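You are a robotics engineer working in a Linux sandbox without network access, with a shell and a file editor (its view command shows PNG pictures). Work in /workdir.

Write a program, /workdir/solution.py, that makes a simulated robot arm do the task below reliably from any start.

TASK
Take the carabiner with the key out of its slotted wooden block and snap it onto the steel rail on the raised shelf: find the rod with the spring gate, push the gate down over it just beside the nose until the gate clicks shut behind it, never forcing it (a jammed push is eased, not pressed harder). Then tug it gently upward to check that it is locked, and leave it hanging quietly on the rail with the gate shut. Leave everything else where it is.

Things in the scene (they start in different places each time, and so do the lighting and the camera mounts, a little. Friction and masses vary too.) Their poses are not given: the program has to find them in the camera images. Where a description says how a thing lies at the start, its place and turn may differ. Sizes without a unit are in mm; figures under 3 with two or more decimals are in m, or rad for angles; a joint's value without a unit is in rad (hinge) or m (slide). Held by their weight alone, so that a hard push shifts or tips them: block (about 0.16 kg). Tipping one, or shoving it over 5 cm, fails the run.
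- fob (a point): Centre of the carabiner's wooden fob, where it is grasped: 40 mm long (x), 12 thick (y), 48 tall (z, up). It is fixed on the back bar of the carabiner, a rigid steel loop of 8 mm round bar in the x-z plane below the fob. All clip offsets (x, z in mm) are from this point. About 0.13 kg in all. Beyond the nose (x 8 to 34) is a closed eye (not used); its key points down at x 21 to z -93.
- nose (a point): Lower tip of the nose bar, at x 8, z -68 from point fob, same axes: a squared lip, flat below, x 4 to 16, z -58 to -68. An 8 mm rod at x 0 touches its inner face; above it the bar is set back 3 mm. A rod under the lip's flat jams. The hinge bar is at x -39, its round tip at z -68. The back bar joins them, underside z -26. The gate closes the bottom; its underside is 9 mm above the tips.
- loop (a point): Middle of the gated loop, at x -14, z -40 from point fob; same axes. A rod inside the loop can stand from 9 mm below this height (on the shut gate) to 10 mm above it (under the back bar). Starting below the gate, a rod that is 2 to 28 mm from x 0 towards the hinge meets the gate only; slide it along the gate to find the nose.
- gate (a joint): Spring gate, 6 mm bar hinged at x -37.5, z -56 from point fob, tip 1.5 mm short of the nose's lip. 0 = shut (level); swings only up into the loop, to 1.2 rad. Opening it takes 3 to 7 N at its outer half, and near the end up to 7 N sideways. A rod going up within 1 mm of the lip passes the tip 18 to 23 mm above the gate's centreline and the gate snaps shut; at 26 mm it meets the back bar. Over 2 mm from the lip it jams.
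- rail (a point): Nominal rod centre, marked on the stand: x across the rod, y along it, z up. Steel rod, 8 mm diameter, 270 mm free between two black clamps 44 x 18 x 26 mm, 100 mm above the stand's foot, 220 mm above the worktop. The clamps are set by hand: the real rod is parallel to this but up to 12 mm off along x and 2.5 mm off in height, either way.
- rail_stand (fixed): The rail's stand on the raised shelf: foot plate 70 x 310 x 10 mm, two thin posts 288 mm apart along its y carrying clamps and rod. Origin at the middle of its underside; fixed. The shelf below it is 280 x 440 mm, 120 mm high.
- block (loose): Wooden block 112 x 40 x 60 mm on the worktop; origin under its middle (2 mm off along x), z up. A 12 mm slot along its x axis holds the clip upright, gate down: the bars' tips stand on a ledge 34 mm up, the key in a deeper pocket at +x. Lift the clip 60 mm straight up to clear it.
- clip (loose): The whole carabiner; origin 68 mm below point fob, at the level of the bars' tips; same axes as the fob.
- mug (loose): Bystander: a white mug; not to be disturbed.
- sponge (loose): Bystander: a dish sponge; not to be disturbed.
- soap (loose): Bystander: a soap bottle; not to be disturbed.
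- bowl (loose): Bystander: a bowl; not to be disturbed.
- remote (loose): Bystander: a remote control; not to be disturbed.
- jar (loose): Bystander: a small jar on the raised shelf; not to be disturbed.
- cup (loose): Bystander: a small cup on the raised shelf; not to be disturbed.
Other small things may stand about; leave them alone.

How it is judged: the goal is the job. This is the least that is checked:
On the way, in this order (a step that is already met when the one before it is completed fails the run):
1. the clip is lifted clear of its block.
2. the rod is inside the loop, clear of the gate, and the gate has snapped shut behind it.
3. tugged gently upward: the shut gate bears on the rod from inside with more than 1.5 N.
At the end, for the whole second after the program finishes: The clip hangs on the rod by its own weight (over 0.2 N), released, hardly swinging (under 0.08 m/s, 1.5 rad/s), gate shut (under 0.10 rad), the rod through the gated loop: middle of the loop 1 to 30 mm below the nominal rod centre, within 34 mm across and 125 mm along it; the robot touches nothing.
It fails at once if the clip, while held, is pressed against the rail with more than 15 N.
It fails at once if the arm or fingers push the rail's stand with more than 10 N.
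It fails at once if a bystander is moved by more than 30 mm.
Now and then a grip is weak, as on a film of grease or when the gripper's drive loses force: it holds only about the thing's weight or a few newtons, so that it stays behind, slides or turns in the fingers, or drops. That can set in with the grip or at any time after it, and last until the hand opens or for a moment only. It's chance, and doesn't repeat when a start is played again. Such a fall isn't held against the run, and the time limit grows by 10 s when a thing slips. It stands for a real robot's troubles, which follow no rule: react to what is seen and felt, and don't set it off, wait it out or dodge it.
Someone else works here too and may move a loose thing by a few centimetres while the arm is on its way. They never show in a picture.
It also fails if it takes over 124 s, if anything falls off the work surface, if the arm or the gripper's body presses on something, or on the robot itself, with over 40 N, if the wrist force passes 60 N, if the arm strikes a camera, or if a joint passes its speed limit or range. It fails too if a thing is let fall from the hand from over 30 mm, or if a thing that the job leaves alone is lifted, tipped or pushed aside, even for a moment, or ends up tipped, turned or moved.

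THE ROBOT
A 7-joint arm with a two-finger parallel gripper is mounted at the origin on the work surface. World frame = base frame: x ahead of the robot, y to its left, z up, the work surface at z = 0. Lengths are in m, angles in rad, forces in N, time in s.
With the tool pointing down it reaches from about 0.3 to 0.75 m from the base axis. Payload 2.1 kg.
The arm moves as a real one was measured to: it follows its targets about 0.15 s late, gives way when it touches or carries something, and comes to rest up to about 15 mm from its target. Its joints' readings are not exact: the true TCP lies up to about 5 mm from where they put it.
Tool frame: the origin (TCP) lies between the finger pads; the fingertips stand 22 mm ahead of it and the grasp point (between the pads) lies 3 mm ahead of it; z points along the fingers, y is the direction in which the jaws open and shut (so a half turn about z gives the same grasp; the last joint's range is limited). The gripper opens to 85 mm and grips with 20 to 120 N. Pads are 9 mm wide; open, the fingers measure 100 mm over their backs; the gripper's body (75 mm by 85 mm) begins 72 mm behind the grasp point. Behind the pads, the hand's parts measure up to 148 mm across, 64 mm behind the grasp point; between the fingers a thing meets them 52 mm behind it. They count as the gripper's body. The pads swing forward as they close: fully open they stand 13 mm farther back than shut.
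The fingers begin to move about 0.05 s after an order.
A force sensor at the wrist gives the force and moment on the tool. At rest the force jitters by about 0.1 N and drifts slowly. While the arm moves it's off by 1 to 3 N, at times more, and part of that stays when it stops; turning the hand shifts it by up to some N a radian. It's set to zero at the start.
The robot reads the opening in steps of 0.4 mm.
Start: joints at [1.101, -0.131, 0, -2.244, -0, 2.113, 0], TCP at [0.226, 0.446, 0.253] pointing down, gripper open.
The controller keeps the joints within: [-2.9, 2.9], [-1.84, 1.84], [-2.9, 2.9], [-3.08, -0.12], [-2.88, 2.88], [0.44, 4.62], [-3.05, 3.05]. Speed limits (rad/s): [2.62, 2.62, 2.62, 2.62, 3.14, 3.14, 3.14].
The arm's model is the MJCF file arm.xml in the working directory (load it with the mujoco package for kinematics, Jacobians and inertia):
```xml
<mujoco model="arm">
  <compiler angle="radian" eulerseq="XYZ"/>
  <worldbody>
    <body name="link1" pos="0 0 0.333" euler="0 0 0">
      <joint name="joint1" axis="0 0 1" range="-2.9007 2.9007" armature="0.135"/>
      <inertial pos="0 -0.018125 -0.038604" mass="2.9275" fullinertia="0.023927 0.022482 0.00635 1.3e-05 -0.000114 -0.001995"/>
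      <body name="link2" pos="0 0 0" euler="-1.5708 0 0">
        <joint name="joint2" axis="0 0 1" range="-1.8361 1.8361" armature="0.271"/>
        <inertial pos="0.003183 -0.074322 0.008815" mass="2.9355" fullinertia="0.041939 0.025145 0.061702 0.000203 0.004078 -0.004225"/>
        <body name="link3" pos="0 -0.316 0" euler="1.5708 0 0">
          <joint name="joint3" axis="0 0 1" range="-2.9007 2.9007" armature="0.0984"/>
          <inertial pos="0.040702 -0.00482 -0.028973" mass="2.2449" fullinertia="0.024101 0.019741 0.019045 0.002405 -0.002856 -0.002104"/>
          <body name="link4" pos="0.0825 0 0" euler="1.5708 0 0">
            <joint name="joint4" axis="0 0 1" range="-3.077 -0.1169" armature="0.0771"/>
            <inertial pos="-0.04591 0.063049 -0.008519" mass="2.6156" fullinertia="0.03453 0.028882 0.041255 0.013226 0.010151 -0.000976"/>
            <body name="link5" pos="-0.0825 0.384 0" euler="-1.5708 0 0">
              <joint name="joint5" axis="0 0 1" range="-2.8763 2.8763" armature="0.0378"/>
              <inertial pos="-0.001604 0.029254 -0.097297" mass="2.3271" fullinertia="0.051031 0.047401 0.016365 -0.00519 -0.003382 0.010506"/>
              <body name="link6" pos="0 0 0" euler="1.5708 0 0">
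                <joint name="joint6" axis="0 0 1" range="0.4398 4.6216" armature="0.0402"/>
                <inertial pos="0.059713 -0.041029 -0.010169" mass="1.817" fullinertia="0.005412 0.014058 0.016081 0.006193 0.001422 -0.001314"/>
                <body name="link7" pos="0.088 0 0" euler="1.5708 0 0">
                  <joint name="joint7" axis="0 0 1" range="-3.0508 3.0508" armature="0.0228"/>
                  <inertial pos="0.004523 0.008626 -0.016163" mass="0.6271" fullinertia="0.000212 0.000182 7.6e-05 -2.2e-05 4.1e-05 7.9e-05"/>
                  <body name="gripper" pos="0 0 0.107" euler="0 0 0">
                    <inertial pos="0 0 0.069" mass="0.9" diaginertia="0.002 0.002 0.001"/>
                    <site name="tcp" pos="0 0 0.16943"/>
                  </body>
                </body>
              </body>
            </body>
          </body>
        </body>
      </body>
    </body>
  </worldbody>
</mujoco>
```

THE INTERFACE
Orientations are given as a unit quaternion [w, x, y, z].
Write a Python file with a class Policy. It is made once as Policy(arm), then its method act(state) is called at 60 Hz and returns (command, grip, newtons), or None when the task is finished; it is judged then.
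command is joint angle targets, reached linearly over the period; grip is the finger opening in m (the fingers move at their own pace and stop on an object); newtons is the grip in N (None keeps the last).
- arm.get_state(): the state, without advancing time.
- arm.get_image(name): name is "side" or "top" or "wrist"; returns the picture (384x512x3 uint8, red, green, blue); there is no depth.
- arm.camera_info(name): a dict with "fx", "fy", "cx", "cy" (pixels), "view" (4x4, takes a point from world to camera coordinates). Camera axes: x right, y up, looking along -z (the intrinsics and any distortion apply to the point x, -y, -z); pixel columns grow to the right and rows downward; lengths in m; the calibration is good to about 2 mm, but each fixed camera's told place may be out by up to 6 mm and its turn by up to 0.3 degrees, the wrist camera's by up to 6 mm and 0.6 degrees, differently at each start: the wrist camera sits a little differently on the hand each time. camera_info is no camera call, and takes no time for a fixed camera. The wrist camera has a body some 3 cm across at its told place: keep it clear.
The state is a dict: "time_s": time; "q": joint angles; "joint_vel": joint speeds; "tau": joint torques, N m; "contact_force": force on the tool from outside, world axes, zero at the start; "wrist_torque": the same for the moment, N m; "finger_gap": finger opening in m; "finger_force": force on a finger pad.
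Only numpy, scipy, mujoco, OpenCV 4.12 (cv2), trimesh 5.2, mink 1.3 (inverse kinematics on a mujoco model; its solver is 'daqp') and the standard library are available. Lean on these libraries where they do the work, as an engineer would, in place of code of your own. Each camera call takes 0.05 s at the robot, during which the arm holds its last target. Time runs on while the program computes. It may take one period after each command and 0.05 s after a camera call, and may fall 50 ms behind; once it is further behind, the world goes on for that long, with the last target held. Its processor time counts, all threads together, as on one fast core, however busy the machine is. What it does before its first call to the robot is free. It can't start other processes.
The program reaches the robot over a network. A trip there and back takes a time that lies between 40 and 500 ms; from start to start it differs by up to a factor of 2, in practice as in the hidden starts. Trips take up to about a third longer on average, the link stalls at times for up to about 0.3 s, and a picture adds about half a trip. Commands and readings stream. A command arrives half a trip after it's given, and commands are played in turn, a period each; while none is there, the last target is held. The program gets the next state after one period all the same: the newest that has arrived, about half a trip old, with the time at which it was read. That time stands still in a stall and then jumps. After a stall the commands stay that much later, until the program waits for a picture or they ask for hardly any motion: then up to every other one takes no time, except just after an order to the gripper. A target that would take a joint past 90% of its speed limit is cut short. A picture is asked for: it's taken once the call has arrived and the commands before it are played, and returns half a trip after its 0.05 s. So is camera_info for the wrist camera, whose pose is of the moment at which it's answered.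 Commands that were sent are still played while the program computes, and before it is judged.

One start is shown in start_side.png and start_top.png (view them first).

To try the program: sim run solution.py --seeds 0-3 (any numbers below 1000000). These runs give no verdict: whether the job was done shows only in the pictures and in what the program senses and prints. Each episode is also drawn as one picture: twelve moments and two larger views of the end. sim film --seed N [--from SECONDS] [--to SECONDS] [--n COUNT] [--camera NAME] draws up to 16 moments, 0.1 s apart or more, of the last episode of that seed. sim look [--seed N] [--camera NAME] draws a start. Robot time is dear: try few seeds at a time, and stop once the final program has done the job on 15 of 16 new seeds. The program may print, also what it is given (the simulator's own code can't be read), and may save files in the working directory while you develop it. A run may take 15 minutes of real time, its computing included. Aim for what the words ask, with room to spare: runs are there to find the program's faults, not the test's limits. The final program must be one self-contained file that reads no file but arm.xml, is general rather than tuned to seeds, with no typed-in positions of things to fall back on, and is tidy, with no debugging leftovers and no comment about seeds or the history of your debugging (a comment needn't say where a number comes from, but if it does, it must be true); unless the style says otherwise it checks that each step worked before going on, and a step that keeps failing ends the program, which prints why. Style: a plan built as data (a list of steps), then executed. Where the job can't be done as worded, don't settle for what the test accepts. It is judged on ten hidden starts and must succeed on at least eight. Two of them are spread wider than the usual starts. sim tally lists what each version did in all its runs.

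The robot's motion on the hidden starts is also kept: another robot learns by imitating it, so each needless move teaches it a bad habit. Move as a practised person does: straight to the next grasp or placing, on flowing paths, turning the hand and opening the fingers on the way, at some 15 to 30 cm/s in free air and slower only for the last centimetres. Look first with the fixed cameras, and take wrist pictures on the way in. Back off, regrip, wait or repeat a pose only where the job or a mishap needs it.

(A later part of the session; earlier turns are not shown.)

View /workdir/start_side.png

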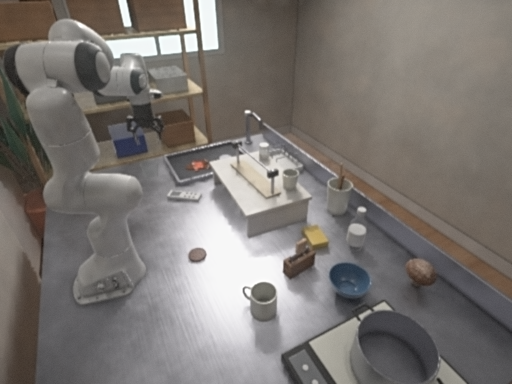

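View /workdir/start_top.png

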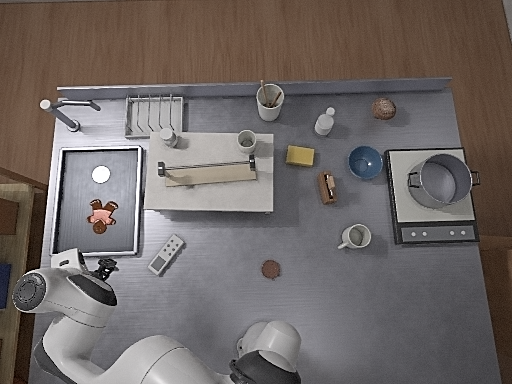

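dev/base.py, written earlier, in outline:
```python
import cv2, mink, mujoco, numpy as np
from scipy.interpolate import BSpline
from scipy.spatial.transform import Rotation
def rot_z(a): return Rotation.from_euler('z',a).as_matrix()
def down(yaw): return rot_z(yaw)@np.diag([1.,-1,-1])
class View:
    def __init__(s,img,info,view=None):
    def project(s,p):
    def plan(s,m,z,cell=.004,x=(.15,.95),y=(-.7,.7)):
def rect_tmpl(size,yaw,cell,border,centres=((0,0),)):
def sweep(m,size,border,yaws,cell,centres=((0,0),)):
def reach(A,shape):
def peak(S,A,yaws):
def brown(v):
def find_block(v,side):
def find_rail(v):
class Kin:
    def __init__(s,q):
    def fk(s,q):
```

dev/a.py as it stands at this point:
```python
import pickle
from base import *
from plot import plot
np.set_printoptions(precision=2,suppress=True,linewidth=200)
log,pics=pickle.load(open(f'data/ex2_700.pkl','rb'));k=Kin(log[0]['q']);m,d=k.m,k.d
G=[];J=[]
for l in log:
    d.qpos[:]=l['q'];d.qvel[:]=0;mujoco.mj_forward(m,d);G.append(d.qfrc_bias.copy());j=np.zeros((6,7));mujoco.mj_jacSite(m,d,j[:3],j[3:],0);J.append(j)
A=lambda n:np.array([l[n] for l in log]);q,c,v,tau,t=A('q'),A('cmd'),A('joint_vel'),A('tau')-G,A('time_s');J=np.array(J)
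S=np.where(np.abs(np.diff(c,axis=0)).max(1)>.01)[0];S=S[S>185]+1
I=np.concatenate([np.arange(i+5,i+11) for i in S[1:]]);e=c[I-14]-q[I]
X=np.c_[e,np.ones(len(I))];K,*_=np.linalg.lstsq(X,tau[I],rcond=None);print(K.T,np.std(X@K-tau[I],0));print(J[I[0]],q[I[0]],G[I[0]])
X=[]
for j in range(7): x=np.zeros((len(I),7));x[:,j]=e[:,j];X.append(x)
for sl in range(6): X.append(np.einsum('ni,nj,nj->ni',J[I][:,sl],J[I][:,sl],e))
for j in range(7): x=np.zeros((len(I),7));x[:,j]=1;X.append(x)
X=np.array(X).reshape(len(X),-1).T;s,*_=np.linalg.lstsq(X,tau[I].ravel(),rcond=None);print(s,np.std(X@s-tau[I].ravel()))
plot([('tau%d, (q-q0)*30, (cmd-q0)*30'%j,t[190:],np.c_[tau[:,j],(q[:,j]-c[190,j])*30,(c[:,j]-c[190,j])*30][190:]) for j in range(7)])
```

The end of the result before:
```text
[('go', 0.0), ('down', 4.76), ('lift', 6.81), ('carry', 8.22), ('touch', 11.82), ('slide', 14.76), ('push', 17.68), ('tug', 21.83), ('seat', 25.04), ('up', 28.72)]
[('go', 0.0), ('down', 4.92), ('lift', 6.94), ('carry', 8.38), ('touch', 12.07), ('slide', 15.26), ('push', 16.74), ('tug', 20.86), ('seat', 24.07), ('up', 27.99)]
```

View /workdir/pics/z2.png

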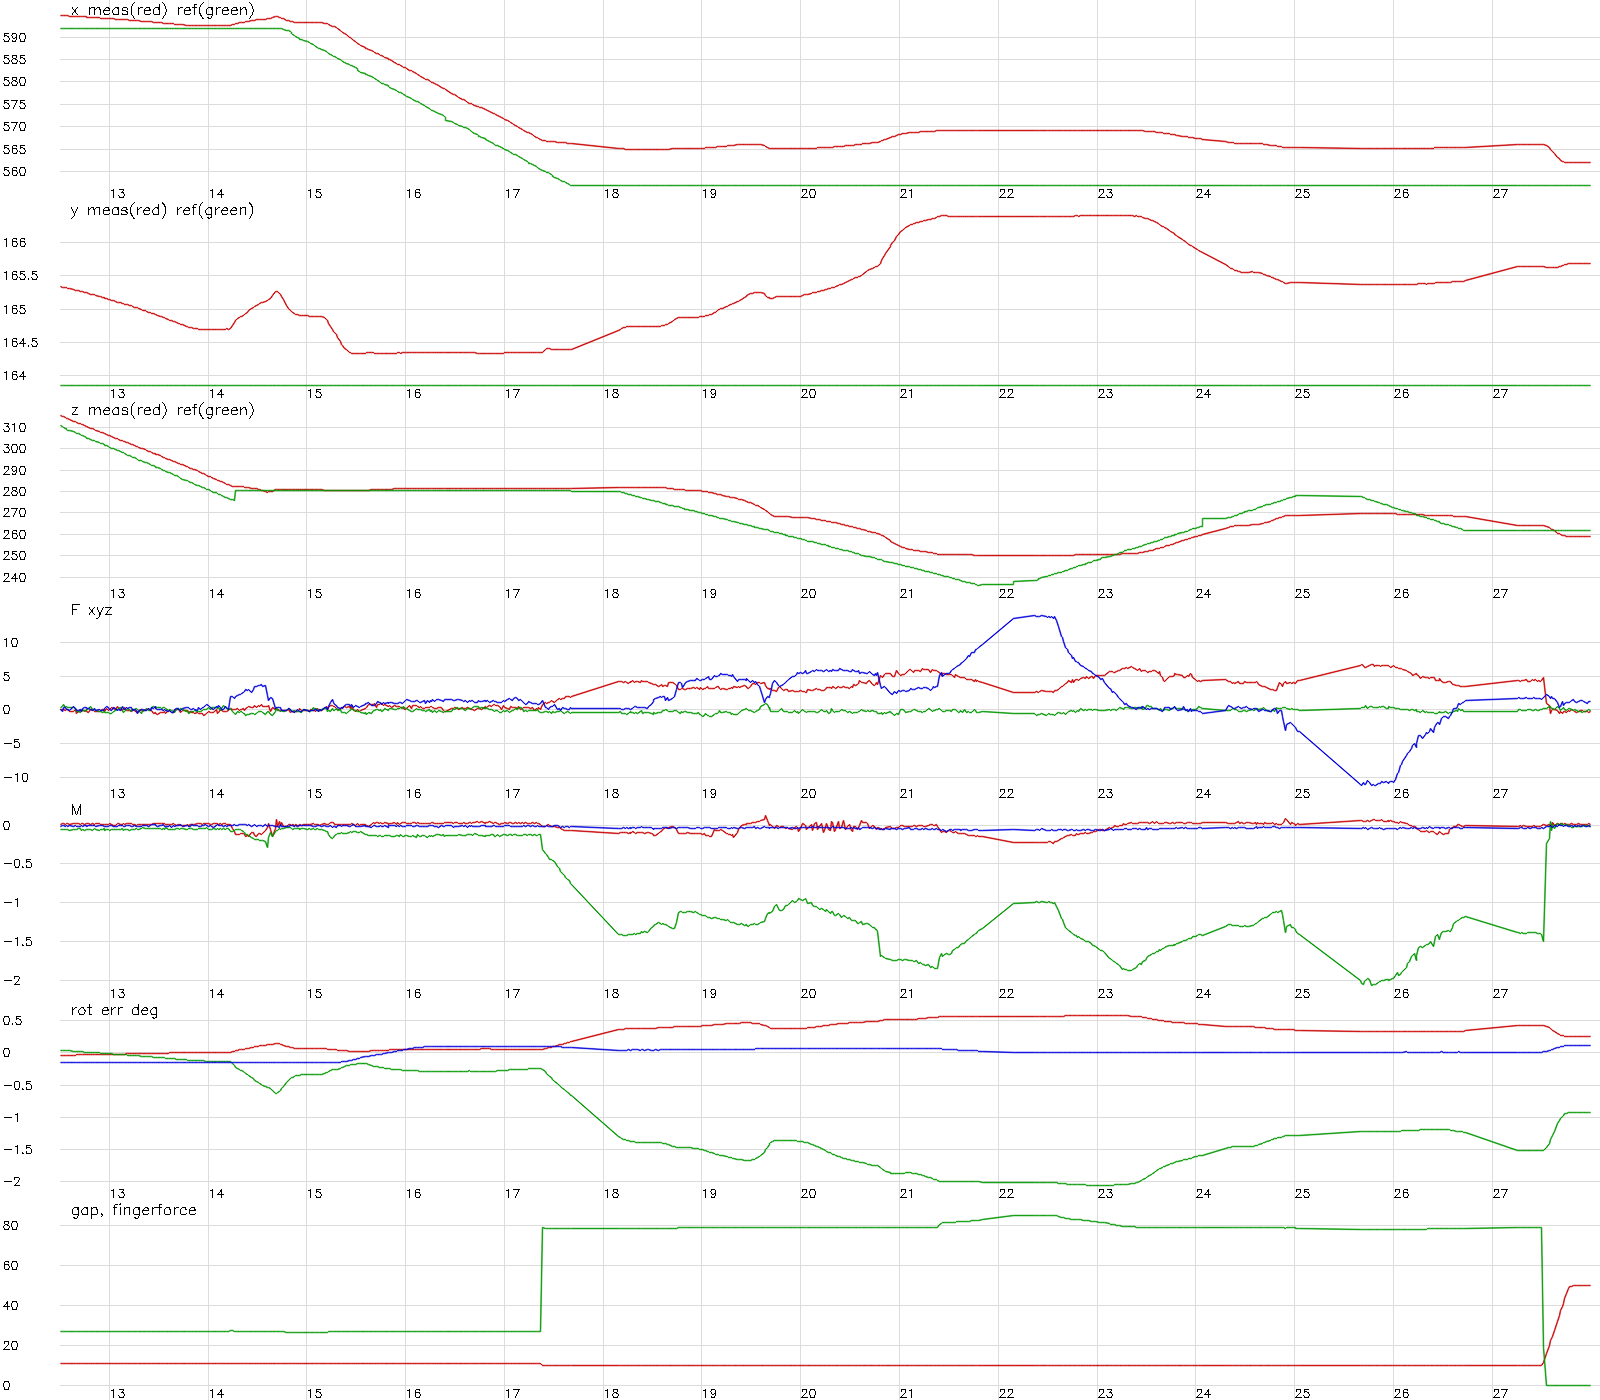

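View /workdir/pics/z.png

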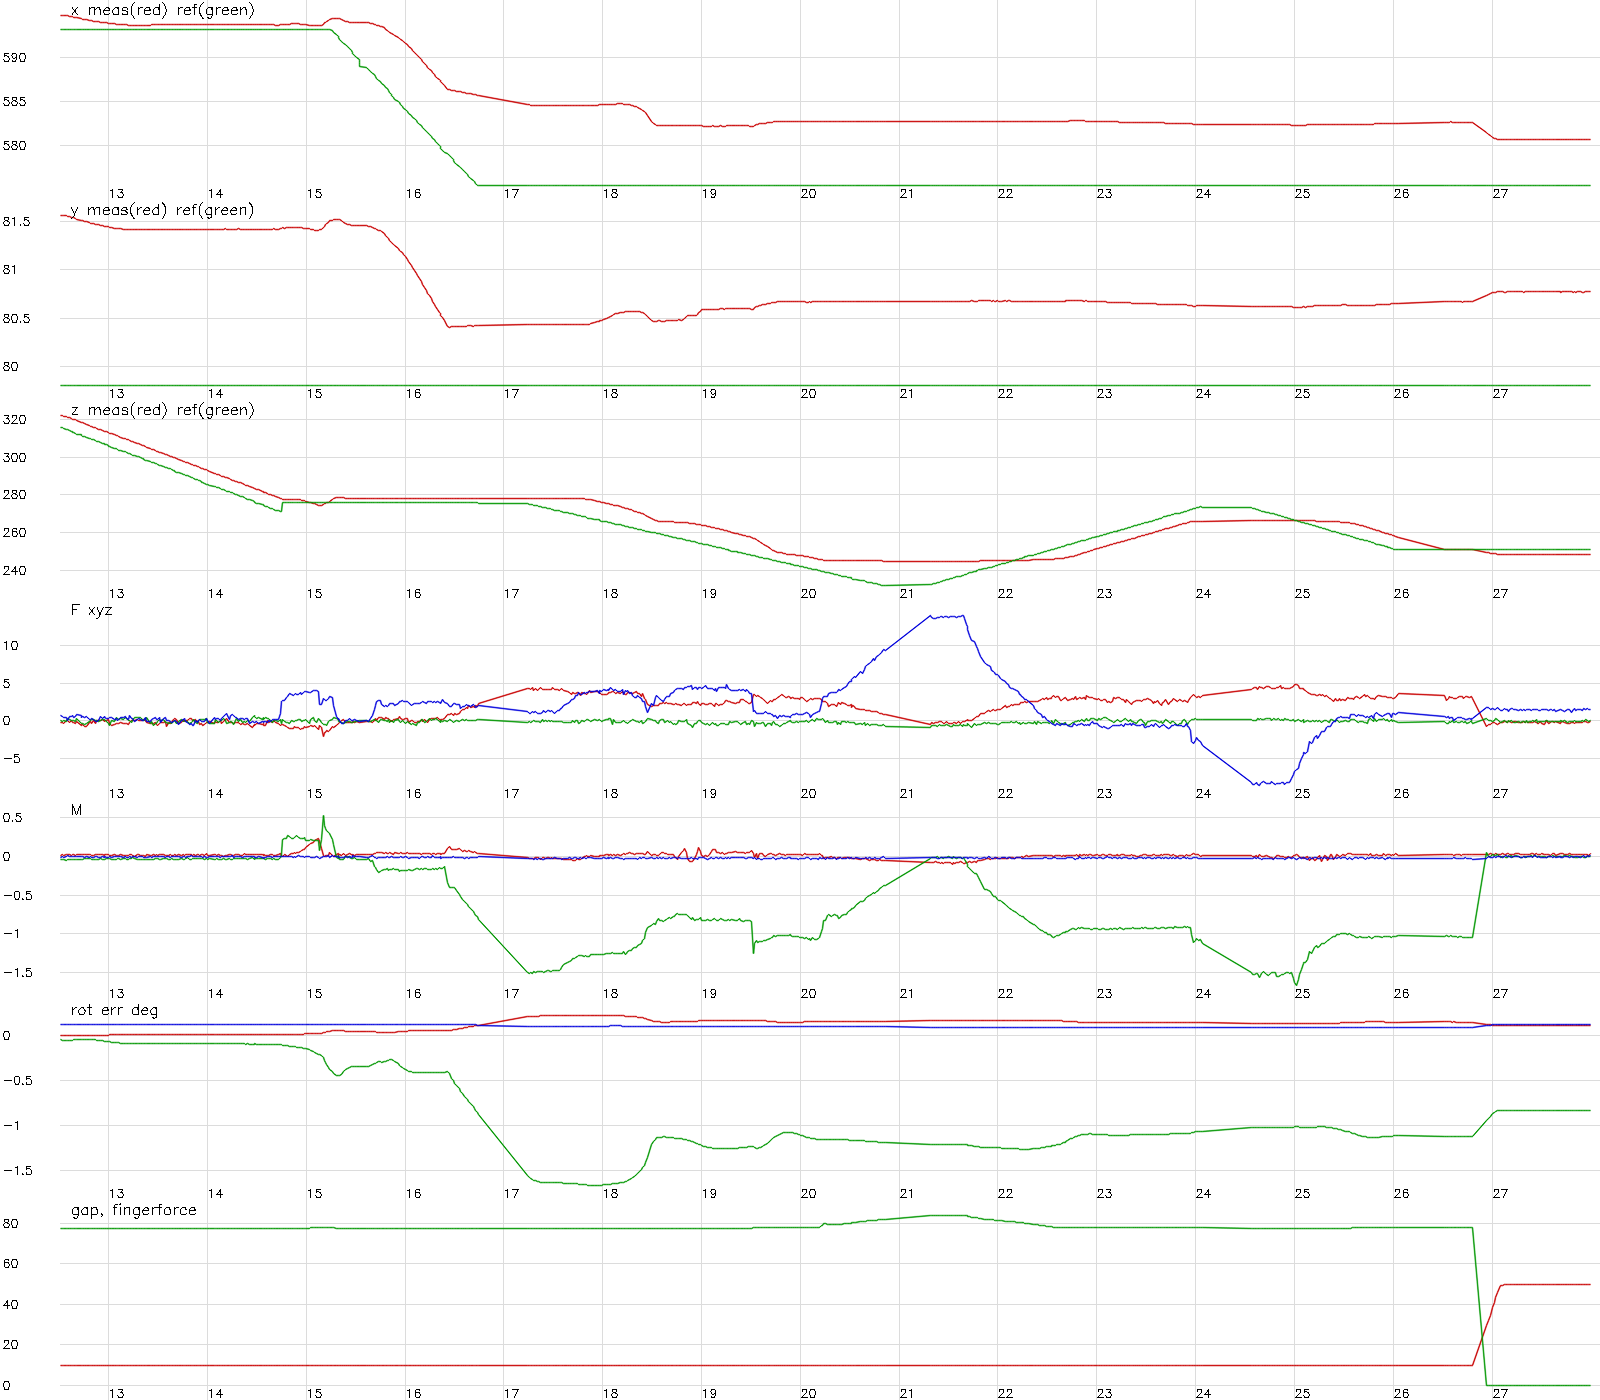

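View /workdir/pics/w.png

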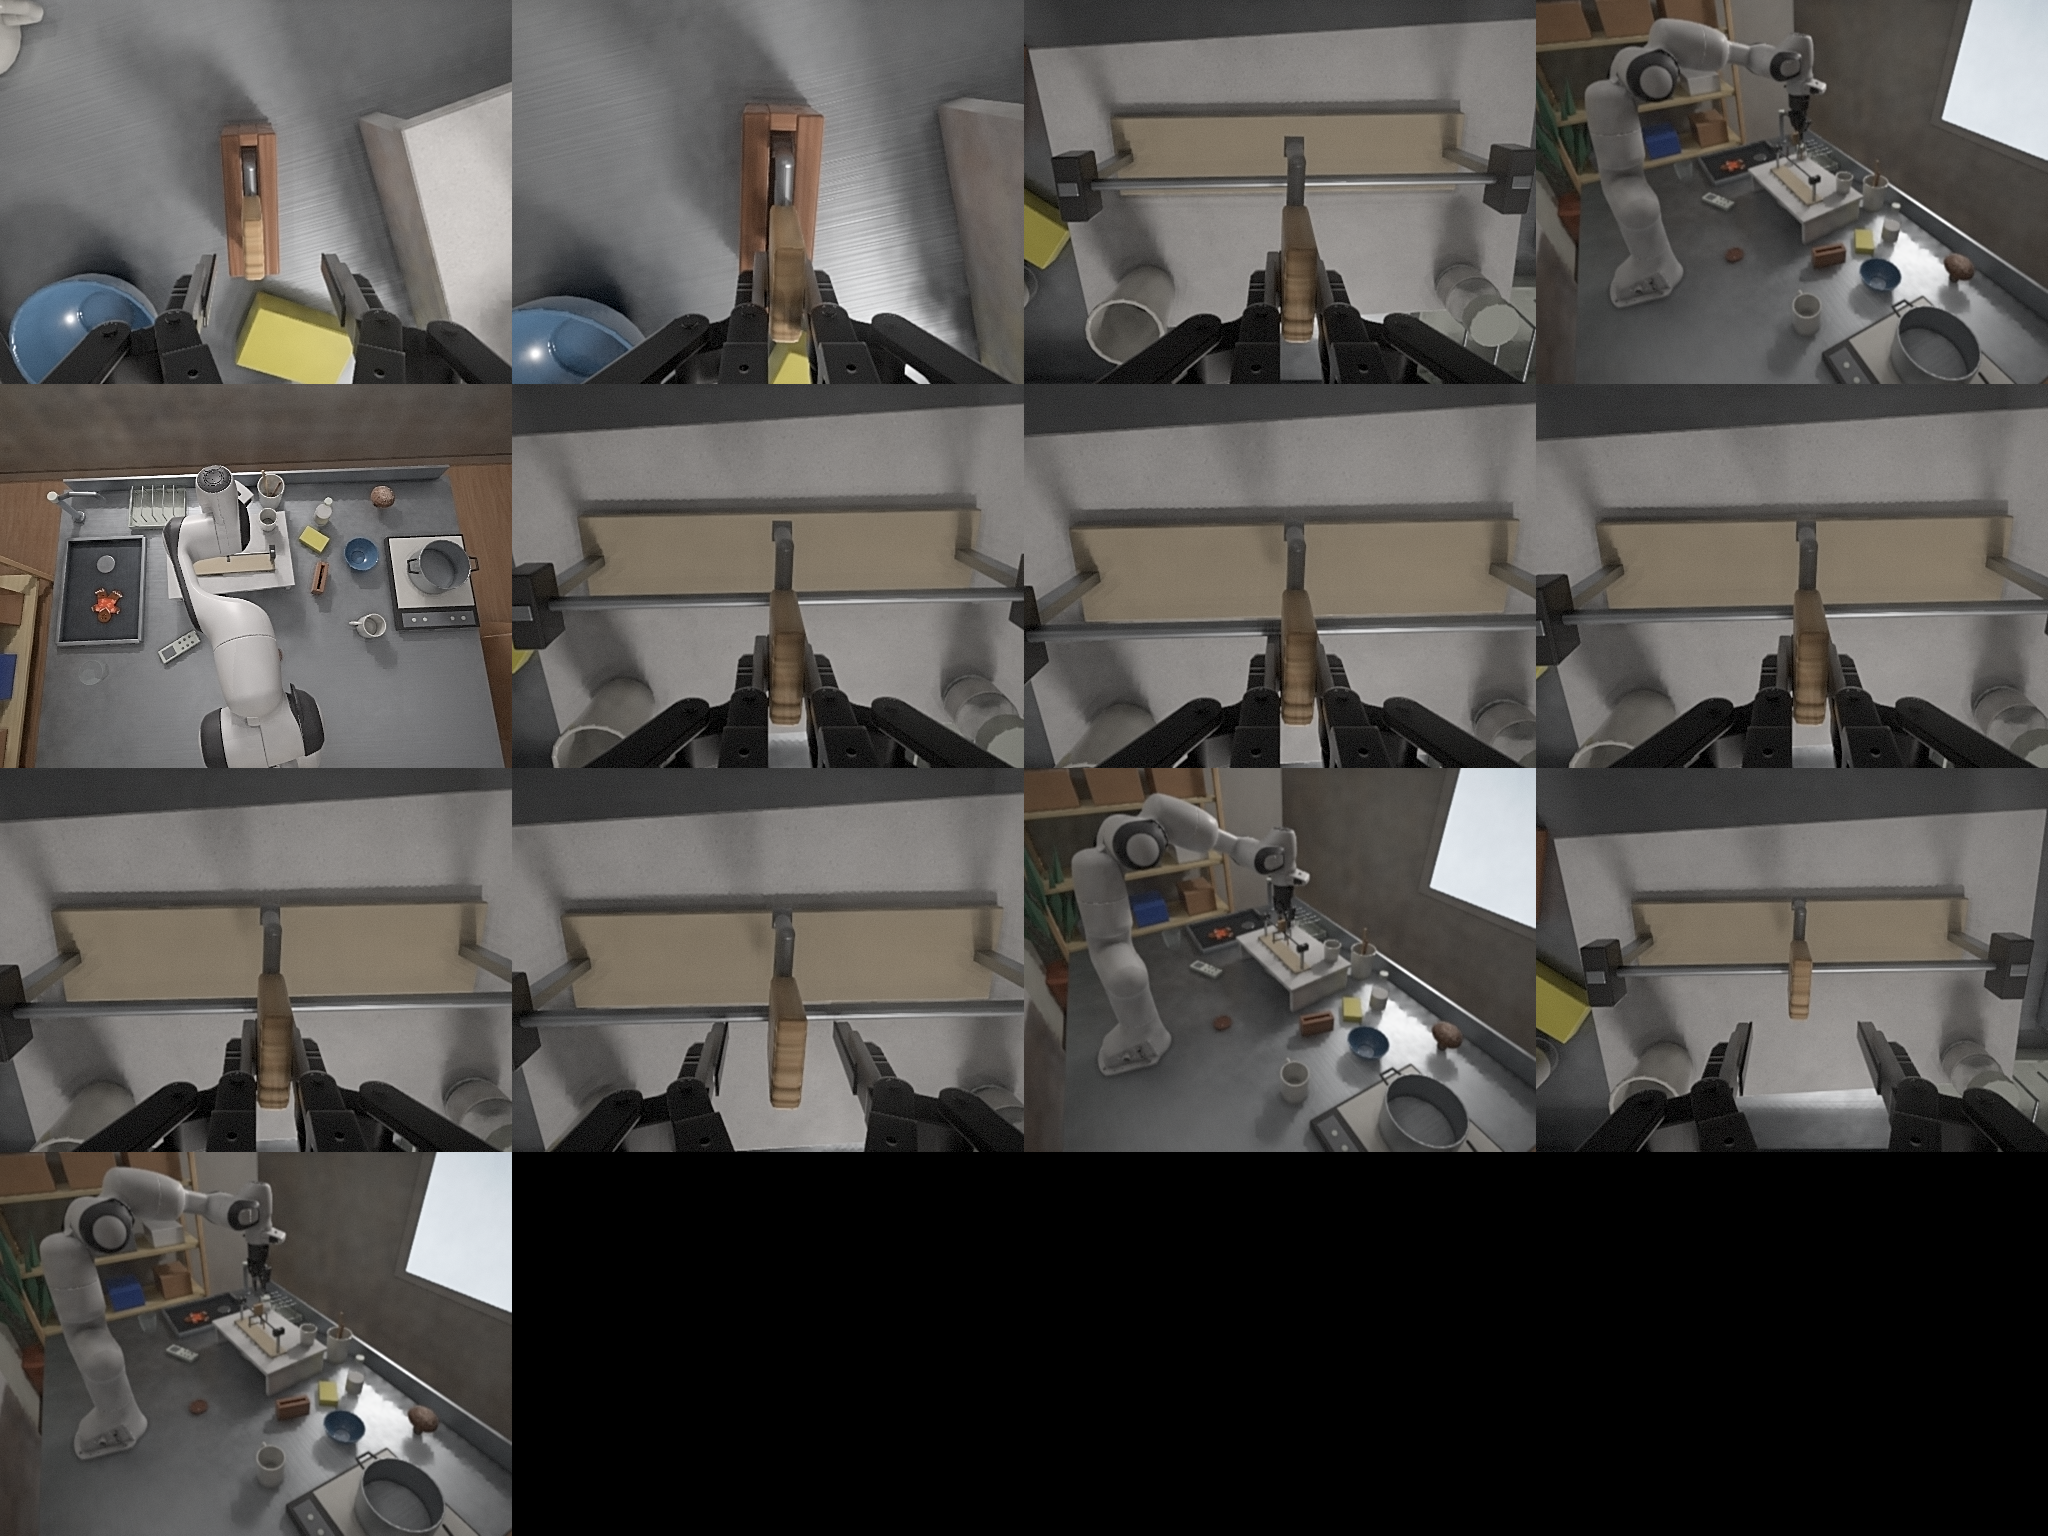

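```bash
cd /workdir; cat > dev/a.py <<'E'
import pickle
from base import *
R=[]
for f in (559,288):
    log,pics=pickle.load(open(f'data/ex3_{f}.pkl','rb'));T=[]
    for i in (2,3,4,7):
        v=View(pics[i][1],pics[i][2]);c=lambda m:cv2.resize(m[95:365,205:345],None,fx=1.8,fy=1.8,interpolation=cv2.INTER_CUBIC)
        T.append(np.hstack([c(v.rgb),c(np.clip(np.dstack([v.red*500,v.yel*500,v.red*0])+20,0,255).astype(np.uint8))]))
        if i==4: print([(round(float(v.red[y,x]),2),round(float(v.yel[y,x]),2)) for y,x in((150,200),(60,200),(230,280),(290,282),(330,282))])
    R.append(np.hstack(T))
cv2.imwrite('pics/z.png',np.vstack(R)[...,::-1])
T=[]
for f in (559,288):
    log,pics=pickle.load(open(f'data/ex3_{f}.pkl','rb'))
    T.append(cv2.resize(pics[2][1][230:384,150:420],None,fx=3.6,fy=3.6,interpolation=cv2.INTER_CUBIC))
U=[cv2.resize(pickle.load(open(f'data/s{i}.pkl','rb'))['wrist'][230:384,110:470],None,fx=1.35,fy=1.35) for i in range(16)]
cv2.imwrite('pics/z2.png',np.vstack([np.hstack(T)]+[np.hstack(U[i:i+4]) for i in range(0,16,4)])[...,::-1])
E
python dev/a.py
```

View /workdir/pics/z.png

View /workdir/pics/z2.png

```text
[(0.09, 0.15), (0.03, 0.05), (0.22, 0.23), (0.22, 0.24), (0.29, 0.36)]
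[(0.09, 0.15), (0.02, 0.02), (0.13, 0.17), (0.19, 0.26), (0.16, 0.22)]
```

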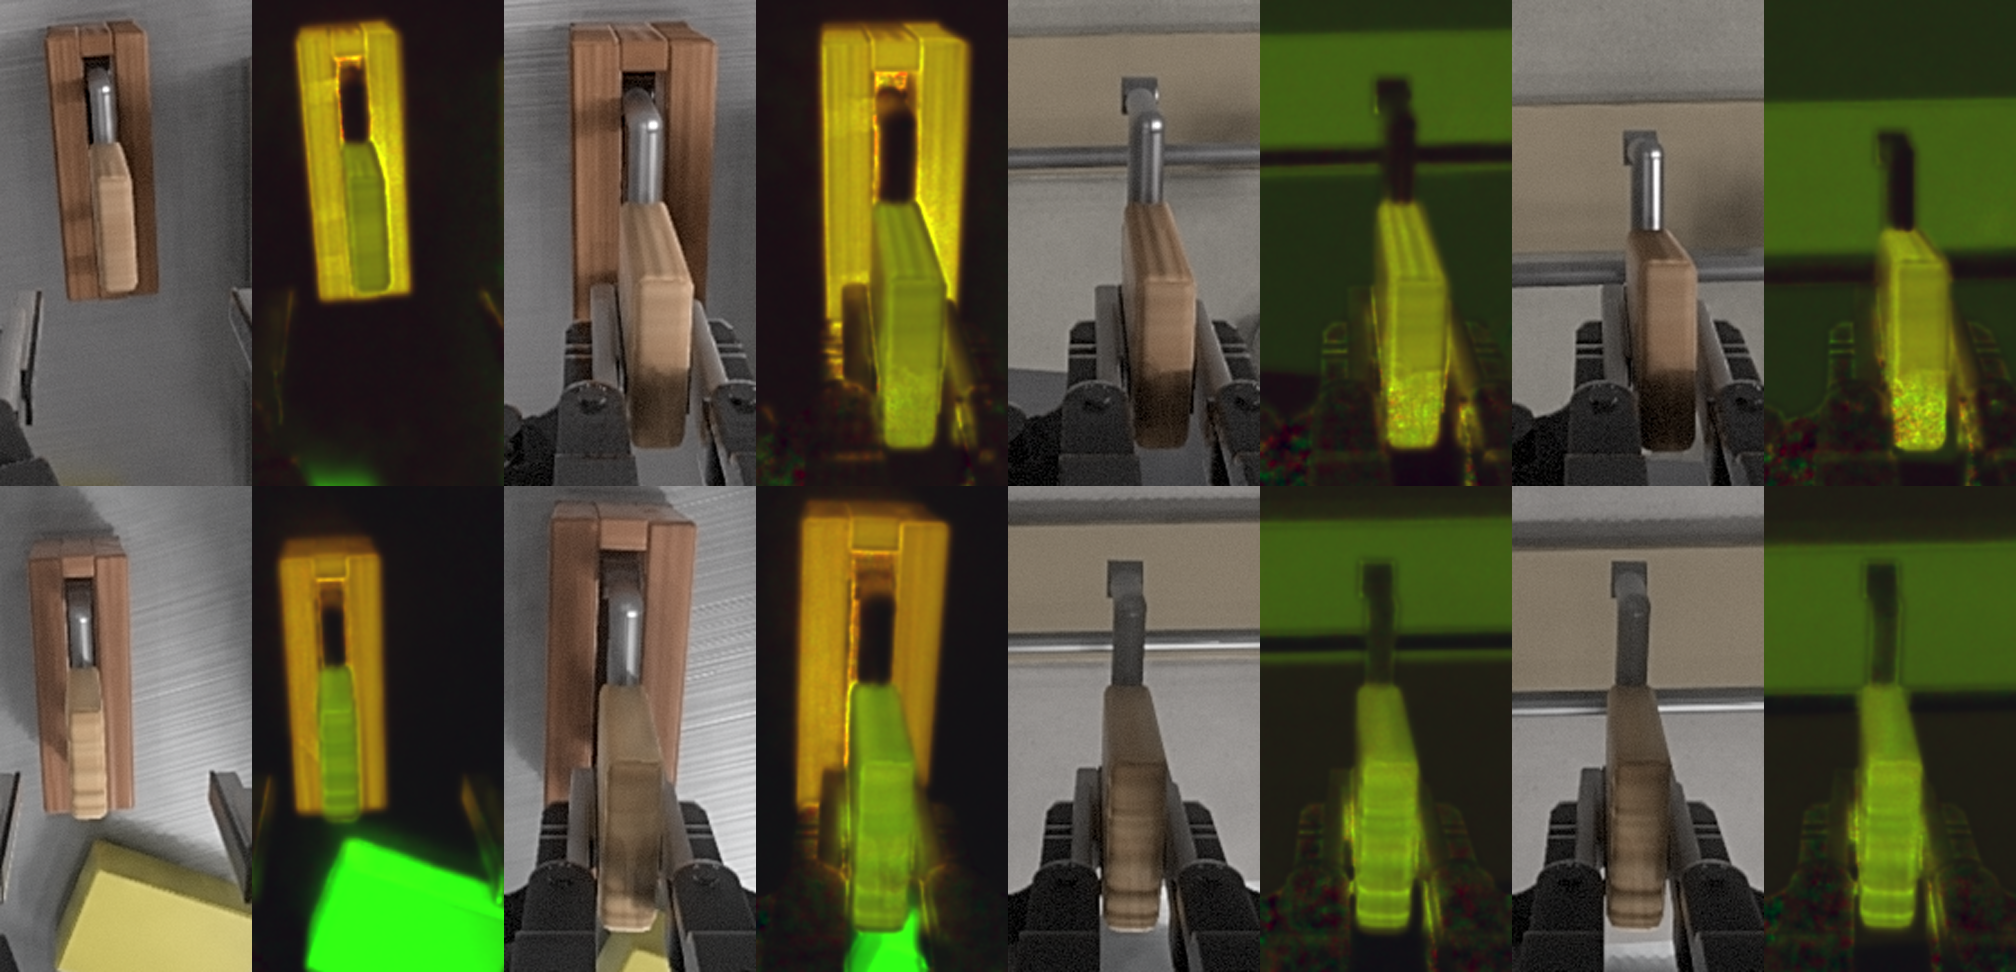

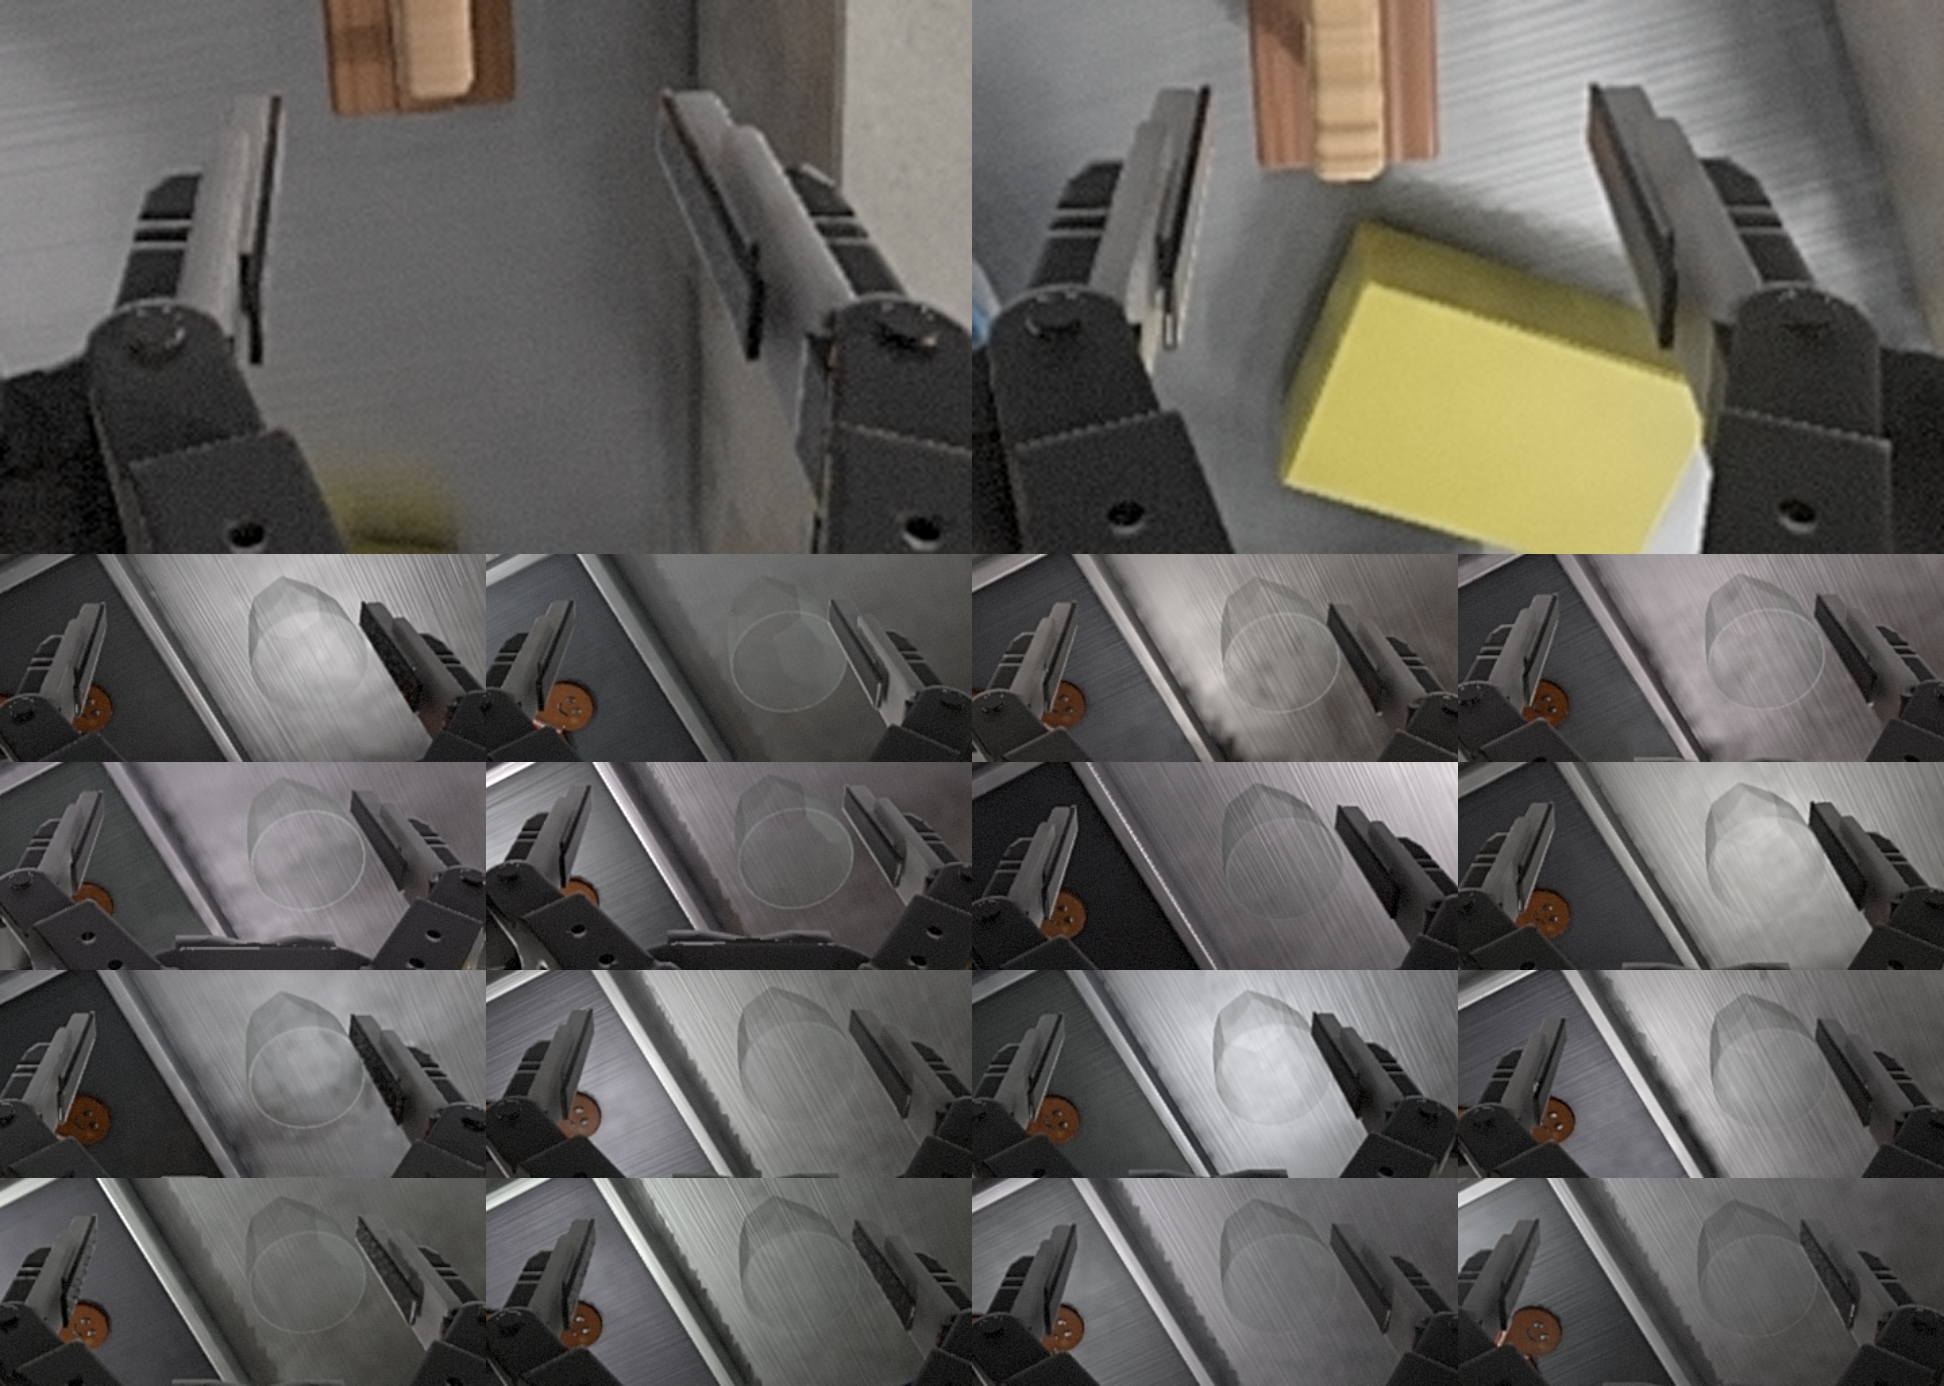

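```bash
cd /workdir; cat > dev/vis.py <<'E'
import itertools
import cv2
import numpy as np
from scipy.optimize import differential_evolution
from scipy.spatial.transform import Rotation

cv2.setNumThreads(1)
MM = 1e-3


def pose(x=0.0, y=0.0, z=0.0, roll=0.0, pitch=0.0, yaw=0.0):
    """4x4 transform; arrays of arguments give a stack of transforms."""
    values = np.stack(np.broadcast_arrays(x, y, z, roll, pitch, yaw), -1).astype(float)
    T = np.zeros(values.shape[:-1] + (4, 4))
    T[..., :3, :3] = Rotation.from_euler("xyz", values[..., 3:]).as_matrix()
    T[..., :3, 3] = values[..., :3]
    T[..., 3, 3] = 1
    return T


inv = np.linalg.inv


def box_edges(centre, size, eye):
    """The edges of an axis-aligned box (mm) that can be seen from `eye` (m, same frame)."""
    centre, half = np.array(centre) * MM, np.array(size) * MM / 2
    edges = []
    for along, sa, sb in itertools.product(range(3), (-1, 1), (-1, 1)):
        a, b = (along + 1) % 3, (along + 2) % 3
        if sa * (eye[a] - centre[a]) > half[a] or sb * (eye[b] - centre[b]) > half[b]:
            ends = np.zeros((2, 3))
            ends[:, along], ends[:, a], ends[:, b] = (-1, 1), sa, sb
            edges.append(centre + ends * half)
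    return edges


def bar_edges(start, end, radius, eye):
    """The two outline edges of a round bar (mm) as seen from `eye`."""
    ends = np.array([start, end]) * MM
    side = np.cross(ends[1] - ends[0], eye - ends[0])
    side *= radius * MM / np.linalg.norm(side)
    return [ends + side, ends - side]


class View:
    """One picture with its camera model, split into log brightness and two log colour ratios."""

    def __init__(self, rgb, info, camera=None):
        self.rgb = rgb
        self.camera = inv(info["view"]) if camera is None else camera
        self.lens = np.array([[info["fx"], 0, info["cx"]], [0, info["fy"], info["cy"]], [0, 0, 1]]) * [1, -1, -1]
        log = np.log(cv2.GaussianBlur(rgb.astype(np.float32), (0, 0), 0.7) + 10)
        self.bright = log.mean(2)
        self.red, self.yellow = log[..., 0] - log[..., 1], log[..., 1] - log[..., 2]
        self.slopes = {}

    @property
    def matrix(self):
        return self.lens @ inv(self.camera)[:3]

    def eye(self, frame):
        return (inv(frame) @ self.camera)[:3, 3]

    def edge_score(self, edges, frames, blur):
        """Per frame and edge, 0 to 1: how plainly the picture shows that edge of the model."""
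        if blur not in self.slopes:
            smooth = cv2.GaussianBlur(np.dstack([self.bright, 3 * self.red, 3 * self.yellow]), (0, 0), blur)
            self.slopes[blur] = [cv2.Sobel(smooth, -1, *d, scale=blur / 3) for d in ((1, 0), (0, 1))]
        P = self.matrix @ frames
        ends = edges.reshape(-1, 3) @ P[:, :, :3].transpose(0, 2, 1) + P[:, None, :, 3]
        ends = (ends[..., :2] / ends[..., 2:]).reshape(-1, 2, 2).astype(np.float32)
        run = ends[:, 1] - ends[:, 0]
        steps = np.linspace(0.1, 0.9, 8, dtype=np.float32)
        u, v = (ends[:, :1, k] + run[:, k:k + 1] * steps for k in (0, 1))
        mean = np.full(8, 1 / 8, np.float32)
        du, dv = (mean @ cv2.remap(s, u, v, cv2.INTER_LINEAR) for s in self.slopes[blur])
        step = (du * run[:, 1:] - dv * run[:, :1]) / (np.linalg.norm(run, axis=1, keepdims=True) + 1)
        step = np.linalg.norm(step, axis=1).reshape(len(frames), -1)
        return step / (step + 0.25)

    def fit(self, edges, place, spans, weights=None, prior=0.02, effort=12):
        """Search the parameters of `place`, within +-spans, that lay the model's edges on the picture's."""
        edges, spans = np.array(edges), np.array(spans)
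        weights = np.ones(len(edges)) if weights is None else np.array(weights)
        weights = weights / weights.sum()
        best = np.zeros(len(spans))
        for blur, reach, size in ((2.0, spans, effort), (0.9, spans / 4, 8)):
            def cost(x):
                return prior * ((x.T / spans) ** 2).sum(1) - self.edge_score(edges, place(*x), blur) @ weights
            result = differential_evolution(cost, np.c_[best - reach, best + reach], x0=best, popsize=size,
                                            maxiter=25, tol=0.002, mutation=(0.4, 0.9), recombination=0.9,
                                            strategy="randtobest1bin",
                                            polish=False, vectorized=True, updating="deferred", rng=0)
            best = result.x
        return best, -result.fun

    def draw(self, im, edges, frame, colour, k):
        for e in edges:
            h = np.c_[e, [1, 1]] @ (self.matrix @ frame).T
            p = ((h[:, :2] / h[:, 2:] + .5) * k - .5) * 16
            cv2.line(im, tuple(p[0].astype(int)), tuple(p[1].astype(int)), colour, 1, cv2.LINE_AA, 4)
E
cat > dev/a.py <<'E'
import pickle,time
from vis import *
from base import Kin
np.set_printoptions(precision=1,suppress=True)
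def finger(pts):
    return pts
out=[]
for f in (559,288):
    log,pics=pickle.load(open(f'data/ex3_{f}.pkl','rb'));k=Kin(log[0]['q'])
    n,im,info,st,_,_=pics[2];H=k.fk(st['q']);v=View(im,info);mount=inv(H)@v.camera
    if f==288:
        def back(u,w,x):
            d=mount[:3,:3]@inv(v.lens)@[u,w,1];o=mount[:3,3];return (o+d*(x*MM-o[0])/d[0])*1e3
        for a,b in [((216.1,254.2),(321.7,254)),((201.7,254.2),(335.6,254)),((204.4,302),(342.5,294)),((172.5,309),(383,309)),((155,326),(400,326)),((177,281),(360,281)),((167,308),(375,303)),((186,274),(352,274)),((205,345),(361,345)),((221,384),(358,384))]:
            print([np.r_[back(*a,x),back(*b,x)[1:]] for x in (-2,-10,-18)])
    g=H@pose(z=.083,roll=np.pi);g=pose(*g[:2,3],0,yaw=np.arctan2(g[1,0],g[0,0]))
    g=pose(*{559:(.472,-.119),288:(.533,-.222)}[f],0,yaw={559:-.052,288:-.209}[f])
    E=box_edges((0,0,30),(112,40,60),v.eye(g));t=time.time()
    pl=lambda x,y,z,a:g@pose(x,y,z,yaw=a);x,s=v.fit(E,pl,(.006,.006,.012,.06));B=pl(*x);print(x*1e3,s,time.time()-t)
    big=cv2.resize(im,None,fx=3,fy=3,interpolation=cv2.INTER_CUBIC);v.draw(big,E,B,(0,255,0),3)
    c=B@pose(.002,0,.102)
    def clip(c):
        e=v.eye(c);return box_edges((0,0,0),(40,12,48),e)+bar_edges((-38,0,-22),(-30,0,-22),4,e)
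    E=clip(c);pl=lambda x,y,r:c@pose(x,y,-.06)@pose(roll=r)@pose(z=.06);x,s=v.fit(E,pl,(.006,.002,.1));print(x*1e3,s);C=pl(*x)
    v.draw(big,E,C,(0,255,255),3);out.append(big[270:1100,600:1000])
    for i in (4,7):
        n,im,info,st,_,_=pics[i];H=k.fk(st['q']);v=View(im,info);c=H@pose(z=.003,roll=np.pi)
        E=box_edges((0,0,0),(40,12,48),v.eye(c))+bar_edges((-38,0,-22),(-22,0,-22),4,v.eye(c));t=time.time()
        pl=lambda x,y,z,p:c@pose(x,y,z,pitch=p);x,s=v.fit(E,pl,(.01,.007,.015,.4),effort=30);print(x*1e3,s,time.time()-t);C=pl(*x)
        big=cv2.resize(im,None,fx=3,fy=3,interpolation=cv2.INTER_CUBIC);v.draw(big,E+box_edges((-39,0,-56),(10,10,10),v.eye(c)),C,(0,255,255),3);out.append(big[270:1100,700:1000])
cv2.imwrite('pics/z.png',np.hstack(out)[...,::-1])
E
python dev/a.py
```

View /workdir/pics/z.png

```text
[-2.4 -0.3  0.5  3. ] 0.6128948788474385 0.04597139358520508
[  0.4   0.5 -15.2] 0.598624846712936
[ -3.    2.2   2.  -32.5] 0.4693760249625355 0.09093546867370605
[  -0.7    2.2    3.8 -256.5] 0.480546083423313 0.09286308288574219
[array([ -2. ,  28.5,  16.9, -21.8,  17.1]), array([-10. ,  26.9,   0.7, -18.6,   0.8]), array([-18. ,  25.2, -15.6, -15.3, -15.5])]
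[array([ -2. ,  35.4,  17. , -28.4,  17.1]), array([-10. ,  33.1,   0.7, -24.5,   0.8]), array([-18. ,  30.8, -15.6, -20.6, -15.5])]
[array([ -2. ,  29.4, -23.3, -23.8, -17.9]), array([-10. ,  27.7, -35.7, -20.4, -30.7]), array([-18. ,  25.9, -48. , -16.9, -43.6])]
[array([ -2. ,  40.5, -27.8, -36.4, -27.9]), array([-10. ,  37.7, -39.7, -31.7, -39.8]), array([-18. ,  34.9, -51.6, -27. , -51.7])]
[array([ -2. ,  44.5, -37.8, -38.9, -37.9]), array([-10. ,  41.3, -48.7, -34. , -48.8]), array([-18. ,  38.1, -59.6, -29.1, -59.7])]
[array([ -2. ,  42.6,  -7.9, -33.3,  -8. ]), array([-10. ,  39.6, -21.7, -28.9, -21.9]), array([-18. ,  36.5, -35.6, -24.6, -35.7])]
[array([ -2. ,  42.7, -27.2, -34.6, -24.1]), array([-10. ,  39.6, -39.2, -30.1, -36.3]), array([-18. ,  36.6, -51.1, -25.6, -48.6])]
[array([ -2. ,  39.8,  -2.1, -31.5,  -2.2]), array([-10. ,  37. , -16.5, -27.3, -16.6]), array([-18. ,  34.3, -30.9, -23.1, -31. ])]
[array([ -2. ,  26.4, -47.4, -23. , -47.5]), array([-10. ,  25. , -57.4, -19.6, -57.5]), array([-18. ,  23.5, -67.4, -16.3, -67.4])]
[array([ -2. ,  20.1, -63.5, -17.8, -63.5]), array([-10. ,  19.3, -71.9, -15. , -71.9]), array([-18. ,  18.4, -80.3, -12.1, -80.4])]
[-3.2  0.1 -0.3 -2.7] 0.5124352583556767 0.04303622245788574
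[  0.5  -0.3 -18.3] 0.5123831564698669
[-2.2 -2.3 -1.8 -3.9] 0.5309488753319331 0.09434771537780762
[ -2.8  -2.4  -0.9 -10.8] 0.5163616761173004 0.08885526657104492
```

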